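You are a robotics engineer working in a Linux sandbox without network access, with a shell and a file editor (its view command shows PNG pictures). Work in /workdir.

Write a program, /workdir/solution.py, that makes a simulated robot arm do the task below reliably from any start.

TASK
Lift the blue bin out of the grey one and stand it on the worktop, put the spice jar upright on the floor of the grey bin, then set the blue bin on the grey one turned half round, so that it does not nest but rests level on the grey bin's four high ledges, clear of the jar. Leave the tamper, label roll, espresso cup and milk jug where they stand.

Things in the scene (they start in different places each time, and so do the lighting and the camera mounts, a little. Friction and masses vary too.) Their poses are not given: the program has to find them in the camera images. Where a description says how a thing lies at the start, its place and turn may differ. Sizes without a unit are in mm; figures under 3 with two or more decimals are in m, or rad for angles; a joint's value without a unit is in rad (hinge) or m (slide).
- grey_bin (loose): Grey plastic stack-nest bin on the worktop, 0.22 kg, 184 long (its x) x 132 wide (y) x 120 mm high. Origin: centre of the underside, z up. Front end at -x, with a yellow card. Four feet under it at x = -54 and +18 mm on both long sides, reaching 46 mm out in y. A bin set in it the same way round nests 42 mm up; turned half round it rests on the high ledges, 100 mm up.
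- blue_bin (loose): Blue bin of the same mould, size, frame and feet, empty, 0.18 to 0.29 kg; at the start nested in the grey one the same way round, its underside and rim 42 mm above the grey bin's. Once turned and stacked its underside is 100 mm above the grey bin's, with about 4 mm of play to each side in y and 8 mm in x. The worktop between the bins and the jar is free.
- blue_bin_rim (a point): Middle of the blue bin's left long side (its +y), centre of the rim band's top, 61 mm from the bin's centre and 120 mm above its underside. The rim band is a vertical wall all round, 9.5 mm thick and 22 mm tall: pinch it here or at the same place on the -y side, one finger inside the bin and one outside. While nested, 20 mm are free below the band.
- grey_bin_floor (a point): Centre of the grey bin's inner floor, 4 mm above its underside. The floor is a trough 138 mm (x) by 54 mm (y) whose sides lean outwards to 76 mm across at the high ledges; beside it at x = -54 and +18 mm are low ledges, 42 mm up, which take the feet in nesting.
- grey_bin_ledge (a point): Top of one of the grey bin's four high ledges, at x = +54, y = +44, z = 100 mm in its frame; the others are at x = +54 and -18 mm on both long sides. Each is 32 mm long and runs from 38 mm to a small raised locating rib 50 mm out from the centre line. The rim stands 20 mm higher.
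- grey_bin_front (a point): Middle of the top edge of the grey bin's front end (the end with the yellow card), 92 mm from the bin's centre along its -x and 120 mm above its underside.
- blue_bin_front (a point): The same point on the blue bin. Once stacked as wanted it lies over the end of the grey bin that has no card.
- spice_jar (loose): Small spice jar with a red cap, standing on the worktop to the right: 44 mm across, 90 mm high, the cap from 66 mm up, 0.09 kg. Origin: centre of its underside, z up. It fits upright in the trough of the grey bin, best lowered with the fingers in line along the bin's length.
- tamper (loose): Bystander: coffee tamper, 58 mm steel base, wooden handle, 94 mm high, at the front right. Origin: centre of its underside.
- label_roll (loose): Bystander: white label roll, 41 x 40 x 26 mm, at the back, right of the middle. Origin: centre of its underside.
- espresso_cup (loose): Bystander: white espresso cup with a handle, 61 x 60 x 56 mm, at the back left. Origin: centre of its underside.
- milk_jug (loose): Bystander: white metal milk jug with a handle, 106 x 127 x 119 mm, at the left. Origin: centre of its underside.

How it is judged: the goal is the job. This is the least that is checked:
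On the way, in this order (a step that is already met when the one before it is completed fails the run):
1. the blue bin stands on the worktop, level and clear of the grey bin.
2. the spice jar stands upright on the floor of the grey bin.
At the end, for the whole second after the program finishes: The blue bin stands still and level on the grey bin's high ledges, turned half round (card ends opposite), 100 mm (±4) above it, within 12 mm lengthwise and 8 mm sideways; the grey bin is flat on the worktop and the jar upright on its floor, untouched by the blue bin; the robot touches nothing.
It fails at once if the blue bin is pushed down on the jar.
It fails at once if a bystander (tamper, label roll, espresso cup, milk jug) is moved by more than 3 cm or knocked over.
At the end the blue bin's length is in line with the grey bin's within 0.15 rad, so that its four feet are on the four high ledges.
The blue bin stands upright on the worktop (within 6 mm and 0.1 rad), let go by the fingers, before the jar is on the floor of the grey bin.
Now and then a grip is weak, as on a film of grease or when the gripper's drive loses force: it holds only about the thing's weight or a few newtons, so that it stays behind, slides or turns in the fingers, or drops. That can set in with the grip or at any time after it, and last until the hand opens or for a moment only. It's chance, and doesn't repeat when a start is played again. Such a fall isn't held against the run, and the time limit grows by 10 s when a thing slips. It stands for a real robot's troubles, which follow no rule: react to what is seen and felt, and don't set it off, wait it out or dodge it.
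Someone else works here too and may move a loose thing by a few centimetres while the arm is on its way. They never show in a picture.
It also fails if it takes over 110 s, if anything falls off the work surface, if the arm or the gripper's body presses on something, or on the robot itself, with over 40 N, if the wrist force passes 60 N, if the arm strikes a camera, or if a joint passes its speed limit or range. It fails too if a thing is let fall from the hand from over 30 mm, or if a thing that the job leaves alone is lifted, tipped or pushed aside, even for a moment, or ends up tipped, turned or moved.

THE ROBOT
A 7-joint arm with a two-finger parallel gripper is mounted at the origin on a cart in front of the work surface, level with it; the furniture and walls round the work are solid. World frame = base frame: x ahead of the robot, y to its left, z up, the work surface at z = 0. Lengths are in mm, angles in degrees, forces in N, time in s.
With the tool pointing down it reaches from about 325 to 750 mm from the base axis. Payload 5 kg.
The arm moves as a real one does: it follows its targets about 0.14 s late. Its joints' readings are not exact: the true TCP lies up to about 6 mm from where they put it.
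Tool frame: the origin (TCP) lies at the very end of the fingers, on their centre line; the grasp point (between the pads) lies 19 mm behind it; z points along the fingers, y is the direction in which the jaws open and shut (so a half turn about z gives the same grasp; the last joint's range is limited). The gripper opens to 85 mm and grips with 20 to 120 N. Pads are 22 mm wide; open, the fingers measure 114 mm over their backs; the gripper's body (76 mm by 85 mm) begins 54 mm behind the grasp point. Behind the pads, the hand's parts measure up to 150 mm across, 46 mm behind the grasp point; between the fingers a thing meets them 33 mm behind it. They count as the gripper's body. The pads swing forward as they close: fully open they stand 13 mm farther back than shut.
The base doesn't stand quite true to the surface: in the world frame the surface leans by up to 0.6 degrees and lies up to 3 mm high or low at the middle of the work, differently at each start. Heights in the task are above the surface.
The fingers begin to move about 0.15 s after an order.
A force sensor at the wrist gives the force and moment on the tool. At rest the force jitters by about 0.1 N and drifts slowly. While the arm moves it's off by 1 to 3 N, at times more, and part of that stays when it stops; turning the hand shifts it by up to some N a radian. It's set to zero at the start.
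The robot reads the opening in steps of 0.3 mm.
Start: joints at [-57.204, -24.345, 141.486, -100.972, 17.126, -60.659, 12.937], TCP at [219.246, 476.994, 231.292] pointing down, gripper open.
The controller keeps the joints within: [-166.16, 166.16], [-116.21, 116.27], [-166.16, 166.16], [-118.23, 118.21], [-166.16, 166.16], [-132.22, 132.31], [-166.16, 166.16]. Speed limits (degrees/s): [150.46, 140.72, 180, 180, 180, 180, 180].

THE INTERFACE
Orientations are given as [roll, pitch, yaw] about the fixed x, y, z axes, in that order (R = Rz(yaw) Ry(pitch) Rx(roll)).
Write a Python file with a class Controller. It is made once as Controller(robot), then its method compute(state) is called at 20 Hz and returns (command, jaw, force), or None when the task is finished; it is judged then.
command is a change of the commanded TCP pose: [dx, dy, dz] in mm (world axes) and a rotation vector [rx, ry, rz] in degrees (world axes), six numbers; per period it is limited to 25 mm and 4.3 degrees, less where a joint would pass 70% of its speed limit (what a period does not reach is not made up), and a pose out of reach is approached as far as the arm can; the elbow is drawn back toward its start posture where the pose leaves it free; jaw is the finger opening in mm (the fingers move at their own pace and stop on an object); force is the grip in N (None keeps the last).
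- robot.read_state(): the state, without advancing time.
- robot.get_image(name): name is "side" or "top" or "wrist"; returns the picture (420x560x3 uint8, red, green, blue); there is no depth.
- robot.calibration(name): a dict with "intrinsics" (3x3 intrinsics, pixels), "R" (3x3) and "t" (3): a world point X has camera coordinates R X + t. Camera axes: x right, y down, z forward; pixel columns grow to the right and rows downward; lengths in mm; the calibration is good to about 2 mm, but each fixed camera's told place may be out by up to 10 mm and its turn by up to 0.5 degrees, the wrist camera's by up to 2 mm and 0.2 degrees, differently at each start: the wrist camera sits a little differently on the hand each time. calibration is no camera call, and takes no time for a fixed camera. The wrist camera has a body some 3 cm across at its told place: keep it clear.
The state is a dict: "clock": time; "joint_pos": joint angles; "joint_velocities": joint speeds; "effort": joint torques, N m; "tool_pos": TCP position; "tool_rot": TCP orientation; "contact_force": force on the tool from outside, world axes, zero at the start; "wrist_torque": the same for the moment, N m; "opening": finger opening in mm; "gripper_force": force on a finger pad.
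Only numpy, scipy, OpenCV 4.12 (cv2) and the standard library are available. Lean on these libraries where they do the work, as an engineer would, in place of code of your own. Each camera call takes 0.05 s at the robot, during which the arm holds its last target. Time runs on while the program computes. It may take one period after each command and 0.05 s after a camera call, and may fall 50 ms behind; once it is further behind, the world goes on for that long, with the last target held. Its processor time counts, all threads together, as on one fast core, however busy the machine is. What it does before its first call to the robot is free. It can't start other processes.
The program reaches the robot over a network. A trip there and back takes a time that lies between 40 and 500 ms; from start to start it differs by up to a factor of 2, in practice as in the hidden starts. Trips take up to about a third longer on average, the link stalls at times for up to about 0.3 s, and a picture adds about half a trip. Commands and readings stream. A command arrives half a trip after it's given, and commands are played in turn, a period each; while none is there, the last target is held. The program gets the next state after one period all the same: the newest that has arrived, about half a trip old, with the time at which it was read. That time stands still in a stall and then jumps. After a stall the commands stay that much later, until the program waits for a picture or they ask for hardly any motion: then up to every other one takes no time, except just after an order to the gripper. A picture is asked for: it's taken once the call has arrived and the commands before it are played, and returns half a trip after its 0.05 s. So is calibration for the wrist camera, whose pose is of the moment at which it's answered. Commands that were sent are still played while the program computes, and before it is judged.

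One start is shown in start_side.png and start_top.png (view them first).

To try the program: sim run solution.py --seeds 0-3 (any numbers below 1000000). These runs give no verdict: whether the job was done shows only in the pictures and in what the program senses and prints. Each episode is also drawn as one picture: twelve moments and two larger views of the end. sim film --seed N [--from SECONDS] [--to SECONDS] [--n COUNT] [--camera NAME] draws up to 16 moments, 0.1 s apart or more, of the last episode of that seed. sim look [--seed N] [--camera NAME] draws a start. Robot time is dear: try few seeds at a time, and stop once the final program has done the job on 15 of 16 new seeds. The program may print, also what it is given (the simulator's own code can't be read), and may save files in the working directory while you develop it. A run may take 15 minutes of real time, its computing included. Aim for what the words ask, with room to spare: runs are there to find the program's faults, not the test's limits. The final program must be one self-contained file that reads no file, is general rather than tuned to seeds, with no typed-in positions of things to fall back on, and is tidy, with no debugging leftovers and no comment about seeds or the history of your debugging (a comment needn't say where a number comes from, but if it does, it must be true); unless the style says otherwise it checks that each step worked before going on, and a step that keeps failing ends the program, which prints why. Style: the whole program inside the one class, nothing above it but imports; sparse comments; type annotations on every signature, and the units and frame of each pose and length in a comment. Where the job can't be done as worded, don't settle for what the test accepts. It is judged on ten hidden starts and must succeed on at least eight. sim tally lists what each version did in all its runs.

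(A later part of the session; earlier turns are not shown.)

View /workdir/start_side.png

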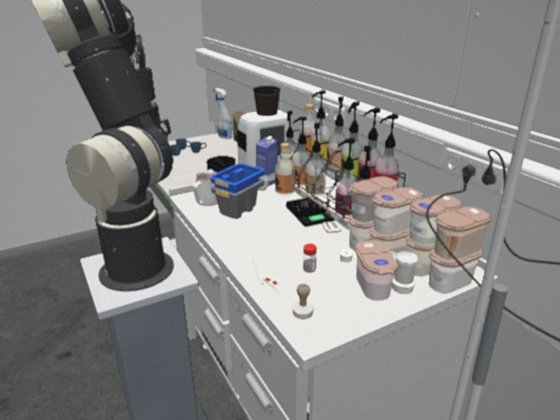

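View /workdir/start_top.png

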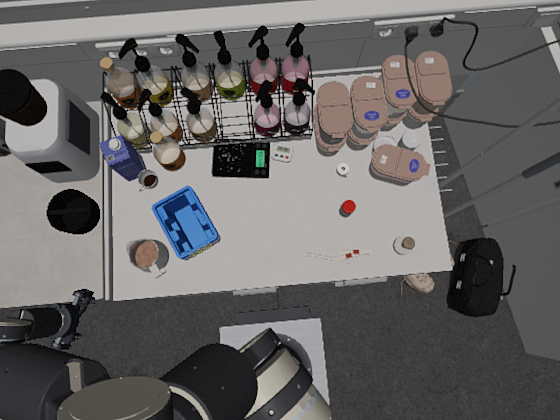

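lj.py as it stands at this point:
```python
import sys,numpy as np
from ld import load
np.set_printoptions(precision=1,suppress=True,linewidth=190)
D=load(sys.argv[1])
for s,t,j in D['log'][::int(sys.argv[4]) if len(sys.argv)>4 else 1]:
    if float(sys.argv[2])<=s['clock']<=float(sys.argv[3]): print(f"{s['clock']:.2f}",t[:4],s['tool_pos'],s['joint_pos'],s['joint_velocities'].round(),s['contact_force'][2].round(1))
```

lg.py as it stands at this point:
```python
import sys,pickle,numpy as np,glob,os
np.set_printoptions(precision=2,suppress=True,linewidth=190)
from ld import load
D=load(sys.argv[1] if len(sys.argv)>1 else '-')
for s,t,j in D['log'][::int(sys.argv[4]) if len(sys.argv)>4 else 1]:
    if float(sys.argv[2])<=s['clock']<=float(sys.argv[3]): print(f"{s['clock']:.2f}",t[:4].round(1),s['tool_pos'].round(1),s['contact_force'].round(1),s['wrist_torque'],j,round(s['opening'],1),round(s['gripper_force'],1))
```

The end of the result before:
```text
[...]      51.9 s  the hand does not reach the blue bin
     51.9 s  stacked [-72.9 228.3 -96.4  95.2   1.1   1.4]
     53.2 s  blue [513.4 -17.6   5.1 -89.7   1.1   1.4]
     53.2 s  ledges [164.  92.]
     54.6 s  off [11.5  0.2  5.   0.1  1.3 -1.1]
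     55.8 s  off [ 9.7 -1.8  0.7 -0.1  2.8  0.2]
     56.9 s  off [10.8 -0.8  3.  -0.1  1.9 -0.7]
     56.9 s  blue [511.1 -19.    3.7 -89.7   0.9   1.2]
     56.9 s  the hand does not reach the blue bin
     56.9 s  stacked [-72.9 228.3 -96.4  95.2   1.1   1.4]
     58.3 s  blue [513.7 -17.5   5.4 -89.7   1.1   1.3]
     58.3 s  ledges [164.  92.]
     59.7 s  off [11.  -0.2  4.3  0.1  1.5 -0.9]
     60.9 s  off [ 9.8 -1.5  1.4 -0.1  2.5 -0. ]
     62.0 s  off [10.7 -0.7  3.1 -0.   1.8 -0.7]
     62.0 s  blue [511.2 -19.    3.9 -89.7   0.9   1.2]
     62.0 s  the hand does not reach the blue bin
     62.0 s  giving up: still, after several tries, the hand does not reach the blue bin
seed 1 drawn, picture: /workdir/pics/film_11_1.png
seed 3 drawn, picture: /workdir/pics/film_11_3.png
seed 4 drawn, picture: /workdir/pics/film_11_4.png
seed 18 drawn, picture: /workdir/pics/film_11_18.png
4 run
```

```bash
cd /workdir; python3 lj.py 1867877_49 42 61 12; echo;  python3 lj.py 1867924_7 8 16 10; echo; python3 lj.py 1867914_90 41 50 10; echo; python3 lj.py 1867874_54 32 40 10; python3 lg.py 1867924_7 54.8 57 2
```

```text
42.42 [ 472.6 -386.    68.2  -60. ] [ 471.9 -387.1   58.2] [-165.7  -52.4  141.  -100.9   42.4  -34.2   14.3] [ 2.  3. -5. -0. -3. -5.  1.] -1.8
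43.40 [ 472.6 -386.    95.   -60. ] [ 472.7 -385.9   68. ] [-165.   -51.6  140.  -100.9   41.8  -35.3   14.6] [-0. -0.  0. -0. -0. -0.  0.] -1.5
43.98 [ 475.5 -347.8  203.5  -60.8] [ 472.5 -386.6  139.2] [-161.3  -45.9  132.9  -99.6   37.4  -43.6   16.8] [ 12.  19. -23.   8. -15. -28.   8.] -1.3
44.60 [ 486.9 -197.7  204.   -63.8] [ 479.5 -298.   205.7] [-142.9  -39.   120.9 -104.8   33.8  -50.2   27. ] [ 44.   3. -16. -19.   3.   2.  23.] -0.7
45.19 [498.4 -47.1 204.  -66.9] [ 491.5 -150.9  205.5] [-120.3  -41.6  112.1 -111.1   38.2  -51.8   40.1] [ 33. -10. -11.  -3.   9.  -8.  23.] -1.5
45.80 [509.8 103.5 204.  -70. ] [502.2   1.4 205.2] [-104.   -48.8  108.1 -108.3   43.3  -58.6   55.6] [ 21. -12.  -2.  12.   6. -13.  29.] -1.9
46.39 [521.3 254.2 204.  -73. ] [513.6 146.  205.7] [-95.2 -53.2 110.9 -98.1  43.2 -65.5  75.9] [ 10.  -4.  12.  24.  -6. -11.  39.] -3.1
47.00 [528.  342.1 204.  -74.8] [524.6 299.7 206.6] [-93.6 -56.5 119.8 -79.   39.1 -73.8  99.9] [ -4.  -7.  17.  38.  -7. -15.  36.] -0.6
47.99 [530.2 331.3 199.7 -74.8] [528.2 341.8 203.9] [-95.7 -55.3 128.3 -71.9  32.8 -75.4 110.3] [ 0. -1.  0. -0. -0.  0.  0.] -1.1
48.58 [534.1 312.1 186.6 -74.8] [533.2 317.5 195.3] [-97.  -52.2 132.1 -76.2  29.1 -71.6 110.5] [-4.  5.  7. -9. -7.  8. -0.] -1.4
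49.19 [534.1 312.1 114.3 -74.8] [534.3 312.9 169.1] [-98.3 -51.6 136.9 -78.9  26.5 -67.2 112.3] [-3. -6. 11. -8. -1. 15.  3.] -1.8
49.78 [534.1 312.1  68.9 -74.8] [534.3 312.2  92.5] [-100.4  -55.9  143.2  -82.2   26.3  -58.   113.8] [-4. -8. 10. -3. -0. 13.  2.] -1.8
50.39 [534.1 312.1  60.  -74.8] [534.5 313.1  68.5] [-101.6  -56.8  146.5  -82.9   24.8  -55.   115.5] [-2.  0.  4. -1. -3.  2.  3.] -0.4
51.24 [534.1 312.1  59.4 -74.8] [534.2 312.4  60.3] [-102.6  -56.5  148.9  -83.2   22.7  -53.9  117.2] [-0.  0.  1. -0. -1.  0.  1.] -1.5
51.80 [534.1 312.1  58.2 -74.8] [534.2 312.   59.3] [-102.9  -56.3  149.6  -83.3   21.9  -53.7  117.9] [-1.  1.  2. -0. -2.  0.  1.] -1.3
52.43 [534.1 312.1  57.1 -74.8] [534.3 312.2  58.1] [-103.3  -56.   150.6  -83.4   20.9  -53.5  118.7] [-0.  1.  1. -0. -1.  0.  1.] -1.4
53.04 [534.1 312.1  57.1 -74.8] [534.3 312.1  57. ] [-103.5  -55.8  151.3  -83.5   20.2  -53.3  119.2] [-0.  0.  1.  0. -1.  0.  1.] 6.6
53.64 [534.1 312.1 104.6 -74.8] [534.2 312.1  57.2] [-103.7  -55.6  151.7  -83.5   19.7  -53.3  119.6] [-0.  1.  0.  0. -1.  0.  1.] -0.2
54.23 [520.7 361.5 201.2 -74.8] [533.9 315.6 143.2] [-102.4  -48.3  148.7  -80.9   17.5  -62.6  120.1] [  2.  19.  -5.  11.  -1. -23.   0.] 1.8
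55.17 [519.6 364.9 204.6 -74.6] [519.7 364.6 202.8] [-104.   -42.3  150.3  -75.7   21.1  -67.6  119.4] [ 0.  1.  0.  0. -0. -0.  0.] -0.1
55.80 [507.5 304.4 208.8 -43.8] [516.3 355.6 205.5] [-104.2  -40.6  151.4  -77.5   19.7  -67.1  114.3] [ -4.  13.  10. -15. -11.   6. -39.] 0.7
56.40 [491.3 223.3 208.8  -2.6] [501.8 280.5 209.9] [-109.   -30.   159.3  -90.4   11.7  -61.6   78.1] [ -9.  15.  10. -20. -10.   8. -66.] 0.9
57.00 [475.2 142.2 208.8  38.7] [485.8 199.4 209.6] [-112.9  -22.   161.8 -101.6    8.   -57.7   35.5] [ -6.  12.   1. -17.  -4.   5. -73.] 0.5
57.61 [459.   61.4 208.8  79.8] [469.6 117.3 209.6] [-118.   -15.1  163.1 -110.4    5.4  -55.2   -9.5] [-11.  10.   3. -12.  -4.   3. -75.] -1.1
58.19 [454.9  40.8 208.8  90.2] [455.9  46.1 210.1] [-124.1  -10.4  164.1 -115.7    3.6  -54.2  -49.3] [ -6.   3.   1.  -3.  -1.   0. -31.] -0.1
59.21 [437.9  53.9 159.1  90.3] [454.2  40.8 208. ] [-124.4  -10.3  164.2 -116.3    3.4  -53.8  -52.1] [ 2.  1.  1. -4. -0.  4.  4.] 0.4
59.81 [435.9  55.4 138.2  90.3] [453.5  57.2 145.1] [-125.7  -19.6  166.2 -118.     7.4  -44.5  -54.6] [ -2. -10.  -0.   0.   5.   7.  -5.] -1.2
60.81 [436.6  55.5 138.5  90.3] [455.9  58.9 144.8] [-125.9  -19.6  166.1 -118.     7.9  -43.9  -55.1] [-0. -0.  0.  0.  0.  0. -0.] 0.3

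8.28 [515.8 142.7 159.    6.6] [515.8 142.7 155.2] [-112.1  -33.4  146.1 -103.    23.4  -50.7   16.7] [-0.  0. -0.  0. -0.  0. -0.] -2.1
8.77 [515.8 142.7 231.8   6.6] [515.6 141.2 178.8] [-110.9  -31.2  144.4 -101.8   21.8  -54.1   17.9] [  9.  16. -12.   8. -10. -22.   7.] -2.7
9.26 [509.5 128.5 239.6  11.3] [516.1 144.  240.2] [-107.8  -25.6  140.6  -98.    18.2  -62.6   20.5] [-0. -1.  0.  1. -1. -3.  1.] -1.6
9.78 [470.6  22.4 239.6  43.3] [495.1  95.1 238. ] [-109.3  -19.   143.1 -105.    12.7  -60.6    6.8] [-10.  33.  10. -28. -22.   7. -58.] -1.0
10.26 [444.5 -97.2 234.6  75.3] [460.3 -15.3 240.5] [-118.3   -6.9  147.9 -114.8    4.4  -59.3  -26.7] [-28.  14.   8. -11.  -9.  -0. -82.] -0.4
10.77 [ 442.1 -115.6  148.6   80. ] [ 445.  -112.3  211.8] [-135.1   -9.7  153.2 -117.5    5.4  -53.4  -63.7] [-55. -29.  62.  -6.   1.  34.  -9.] -2.7
11.28 [ 442.1 -115.6  143.6   80. ] [ 449.2 -115.9  145.3] [-147.4  -19.7  166.1 -118.     7.1  -43.6  -66. ] [ 2.  4.  0. -0.  1.  2. -1.] -3.1
12.05 [ 442.2 -115.6  143.7   80. ] [ 449.8 -116.6  146. ] [-147.7  -19.5  166.1 -118.     7.2  -43.4  -66.1] [-1. -1. -0.  0.  0.  0. -0.] -2.2
12.78 [ 442.1 -115.6  143.6   80. ] [ 447.7 -118.9  143.3] [-147.9  -20.   166.1 -118.     7.2  -43.4  -66.2] [ 0.  0.  0.  0. -0.  0. -0.] -2.1
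13.58 [ 442.2 -115.6  143.6   80. ] [ 447.8 -118.8  143.5] [-147.9  -20.   166.1 -118.     7.2  -43.4  -66.2] [-0.  1.  0. -0. -0. -0.  0.] -2.6
14.35 [ 442.1 -115.6  143.6   80. ] [ 448.8 -117.1  145.5] [-147.8  -19.6  166.1 -118.     7.2  -43.5  -66.2] [-0. -0.  0.  0. -0.  0. -0.] -2.0
14.93 [ 443.9 -116.4  120.2   80.1] [ 448.9 -117.3  145.4] [-147.8  -19.6  166.1 -118.     7.2  -43.5  -66.2] [ 0. -0.  0.  0. -0. -0. -0.] -2.0
15.62 [ 442.4 -116.1  110.3   80.1] [ 452.7 -118.2  125.5] [-148.2  -23.   166.1 -118.     8.4  -40.6  -67.6] [ -2. -17.  -0.   0.   5.  10.  -5.] -2.0

41.16 [506.4  82.5  59.   51.7] [506.5  82.8  58.7] [-122.7  -40.5  155.4 -109.9   27.8  -35.5  -36.8] [ 0. -0. -0. -0.  0.  0. -0.] 4.0
41.68 [506.4  82.5  63.9  51.7] [506.6  82.3  58.9] [-122.7  -40.5  155.3 -109.9   27.8  -35.5  -36.8] [-0.  0. -0.  0.  0. -0. -0.] 0.1
42.17 [501.7  76.5 160.1  51.7] [505.4  80.3  87.8] [-120.7  -37.5  152.4 -109.6   26.2  -39.6  -35.7] [ 14.  23. -19.   3. -11. -26.   8.] -0.2
42.67 [472.3  39.4 204.3  51.7] [488.8  59.6 187. ] [-112.4  -23.4  141.6 -111.4   18.5  -51.1  -32. ] [ 18.  32. -22. -17. -17. -11.   5.] 2.1
43.42 [472.3  39.4 209.1  51.7] [472.4  38.7 203.9] [-109.   -18.4  137.7 -114.5   15.4  -52.8  -31. ] [ 0.  3. -0. -0. -0. -0.  0.] 0.1
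43.92 [448.5 -20.5 250.9  54.4] [470.2  32.3 230.7] [-105.5  -14.3  134.  -113.4   11.7  -57.5  -28.8] [ 21.  29. -21.   0. -24. -21.  10.] -1.3
44.42 [ 402.9 -135.3  250.9   59.5] [436.6 -52.  256. ] [-123.1    1.4  152.9 -118.    -0.   -62.   -27.2] [-101.   -9.   72.    0.   -1.   -0.  -25.] -0.3
44.92 [ 396.1 -152.2  250.9   60.2] [ 400.2 -147.3  252.8] [-146.1    0.4  165.5 -118.    -0.1  -62.   -39.8] [-3. -0.  1. -0.  0.  0. -7.] 0.2
46.17 [ 399.6 -147.   251.8   60. ] [ 399.9 -146.6  251.9] [-146.2    0.2  165.8 -118.    -0.   -62.   -40.4] [-0. -0. -0.  0.  0.  0. -0.] -0.1
46.67 [ 396.1 -152.2  250.9   60.2] [ 398.1 -150.3  251.8] [-147.     0.2  166.1 -118.    -0.   -62.   -41. ] [-3. -0. -0.  0.  0. -0. -3.] 0.4
47.43 [ 394.5 -145.9  251.8   60.2] [ 397.  -152.4  251.5] [-147.4    0.1  166.2 -118.    -0.   -62.   -41.4] [ 0. -0.  0. -0.  0. -0.  0.] 0.3
47.92 [ 390.5 -130.2  160.6   60.3] [ 400.  -142.9  251.4] [-146.4    0.2  166.2 -118.     0.4  -61.8  -40.8] [ -0. -10.   0.  -0.   7.  14.  -7.] 1.9
48.42 [ 390.2 -129.1  140.    60.3] [ 420.7 -141.3  163.9] [-150.7  -16.3  166.2 -118.     6.9  -48.6  -49. ] [ -4. -21.   0.  -0.   9.  16. -11.] 0.2
49.18 [ 414.6 -136.   152.6   60.3] [ 425.2 -140.7  155.9] [-151.2  -17.7  166.2 -118.     7.9  -46.8  -50.3] [-0. -1. -0.  0.  0.  0. -0.] 0.1
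49.67 [ 390.2 -129.1  140.    60.3] [ 424.5 -141.7  150. ] [-151.4  -18.7  166.2 -118.     8.3  -46.2  -50.7] [-1. -4. -0.  0.  1.  2. -1.] -0.7

32.22 [476.  214.7  64.7 -94.7] [476.1 214.7  64.9] [-100.9  -50.5  150.2  -98.3   19.   -51.6  136.9] [-0.  0.  0. -0. -0.  0.  0.] 12.7
32.70 [476.  214.7  65.2 -94.7] [476.1 215.1  65. ] [-101.   -50.4  150.5  -98.3   18.7  -51.6  137.2] [-0.  0.  1. -0. -1. -0.  1.] 0.4
33.22 [476.2 216.2 146.4 -94.7] [475.4 213.2  69.3] [-101.   -49.8  150.6  -98.3   18.2  -52.2  137.6] [  2.   7.  -4.  -0.  -3. -10.   1.] -0.5
33.71 [480.4 268.  209.7 -94.7] [477.  223.3 164.1] [-98.1 -39.7 145.5 -96.2  15.4 -62.3 137.8] [  4.  27.  -7.   4.   0. -10.  -3.] -0.3
34.21 [480.5 269.5 210.8 -94.7] [481.1 269.5 213.8] [-98.8 -29.4 145.4 -96.3  18.8 -60.  135.3] [-0. -4.  1. -0.  2.  1. -1.] -0.1
34.94 [478.6 234.1 211.8 -74.1] [479.6 266.2 210.6] [-99.  -29.3 146.  -96.9  18.3 -59.6 132.7] [ -4.   6.   7.  -6.  -8.   3. -27.] 0.7
35.44 [475.5 175.  211.8 -39.9] [476.9 214.5 212.5] [-105.   -22.6  153.  -102.7   12.   -57.5  105.2] [-15.  12.  15. -11. -12.   4. -65.] -0.8
35.94 [472.3 115.9 211.8  -5.6] [473.9 155.2 212.3] [-112.9  -17.5  159.7 -107.5    7.3  -56.2   71.2] [-15.   8.  10.  -8.  -6.   2. -71.] 0.1
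36.45 [469.2  56.9 211.8  28.6] [470.9  95.2 212.2] [-119.9  -14.2  162.8 -111.1    5.1  -55.4   33.3] [-13.   5.   3.  -6.  -3.   1. -76.] -2.5
36.95 [466.1  -2.2 211.8  62.9] [467.8  36.2 212.2] [-126.4  -12.2  163.8 -113.2    4.2  -55.    -6.2] [-14.   3.   1.  -3.  -1.   0. -80.] -0.4
37.44 [463.6 -48.5 211.8  89.7] [464.9 -21.8 212.2] [-133.5  -11.6  164.3 -113.9    3.9  -54.9  -46.2] [-15.   0.   1.   0.  -0.   0. -80.] -1.0
37.95 [463.4 -49.4 211.4  90.2] [463.4 -49.1 212.1] [-137.   -11.7  164.4 -113.8    3.9  -54.9  -64.7] [ 0. -0.  0.  0. -0.  0. -2.] 0.0
38.70 [449.6 -36.7 154.   90.3] [460.5 -45.9 198.7] [-136.4  -12.4  164.5 -115.8    4.2  -52.1  -64.4] [  5.  -6.   1. -17.   3.  24.   3.] -0.1
39.20 [448.5 -35.8 142.3  90.3] [459.5 -36.2 144.9] [-137.5  -19.7  166.1 -118.     7.2  -43.9  -66.3] [-1. -2. -0.  0.  2.  3. -2.] -0.5
39.93 [451.4 -35.5 143.5  90.3] [461.3 -35.3 146.4] [-137.6  -19.4  166.1 -118.     7.4  -43.7  -66.5] [-0.  0.  0.  0.  0. -0. -0.] 0.2
55.10 [ 572.  -140.8  117.1  -99.9] [ 573.  -140.2  112.8] [-1.2 -1.1 -1.9] [-0.01 -0.11 -0.01] 0.0 7.5 78.8
55.21 [ 572.  -140.8  126.9  -99.9] [ 573.  -140.5  112.8] [-1.2 -1.6 -1.7] [-0.03 -0.03  0.01] 0.0 7.5 78.6
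55.29 [ 572.  -140.8  142.8  -99.9] [ 572.8 -140.6  113. ] [-0.8 -1.6 -1.9] [-0.05 -0.1   0.  ] 0.0 8.6 31.7
55.40 [ 572.  -140.8  162.   -99.9] [ 571.9 -140.8  115.4] [-2.2  0.1 -1.6] [ 0.09 -0.   -0.04] 0.0 8.9 15.9
55.50 [ 572.  -140.8  181.7  -99.9] [ 571.4 -141.8  123.6] [-0.7 -0.9 -1.7] [-0.02  0.01 -0.  ] 0.0 5.9 0.0
55.60 [ 572.  -140.8  183.6  -99.9] [ 571.9 -142.   138.8] [-0.9 -0.4 -0.4] [-0.02  0.   -0.01] 85.0 0.0 0.0
55.70 [ 572.  -140.8  191.5  -99.9] [ 573.  -141.2  158.4] [-1.6 -2.5 -0.9] [-0.03  0.01 -0.01] 85.0 0.0 0.0
55.81 [ 572.  -140.8  207.3  -99.9] [ 574.6 -140.3  178.5] [-1.1 -1.2 -0.3] [-0.02  0.01 -0.01] 85.0 0.0 0.0
55.89 [ 572.  -140.8  229.   -99.9] [ 575.5 -139.6  186.2] [-0.1 -0.4  1.2] [-0.02 -0.02  0.01] 85.0 4.7 0.0
56.01 [ 572.  -140.8  252.7  -99.9] [ 572.7 -140.3  190.8] [-0.1 -1.7  0.6] [-0.04  0.01  0.  ] 85.0 22.0 0.0
56.10 [ 572.  -140.8  274.4  -99.9] [ 571.1 -141.6  199.8] [-0.5 -1.7 -2.4] [-0.04 -0.    0.  ] 85.0 35.7 0.0
56.20 [ 572.  -140.8  290.1  -99.9] [ 571.2 -141.8  218.5] [-0.6 -2.1 -2.5] [-0.03  0.01 -0.  ] 85.0 50.8 0.0
56.29 [ 572.  -140.8  298.   -99.9] [ 572.1 -141.2  240.8] [-0.8 -1.3 -0.1] [-0.02  0.   -0.01] 85.0 64.2 0.0
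56.38 [ 572.  -140.8  300.   -99.9] [ 573.1 -140.7  263.2] [-1.9 -2.   1.8] [-0.03 -0.01 -0.  ] 85.0 76.7 0.0
56.51 [ 571.8 -140.9  300.1  -99.3] [ 573.6 -140.6  286.6] [-1.3 -1.   0.2] [-0.01  0.    0.  ] 85.0 85.1 0.0
56.61 [ 570.9 -141.2  300.5  -97. ] [ 573.6 -140.8  296. ] [-1.3 -0.3  1. ] [-0.02 -0.01  0.  ] 85.0 85.1 0.0
56.70 [ 569.1 -141.8  301.2  -92.5] [ 573.1 -140.9  298.4] [-0.7 -1.3  0.1] [-0.01 -0.01 -0.01] 85.0 85.1 0.0
56.80 [ 566.6 -142.7  302.3  -86.4] [ 572.5 -141.2  298.6] [-0.7 -1.7  0. ] [-0.05 -0.   -0.01] 85.0 85.1 0.0
56.91 [ 564.  -143.6  303.5  -79.6] [ 572.4 -140.7  298.7] [-0.9 -1.3 -0.5] [-0.02 -0.02 -0.01] 85.0 85.1 0.0
```

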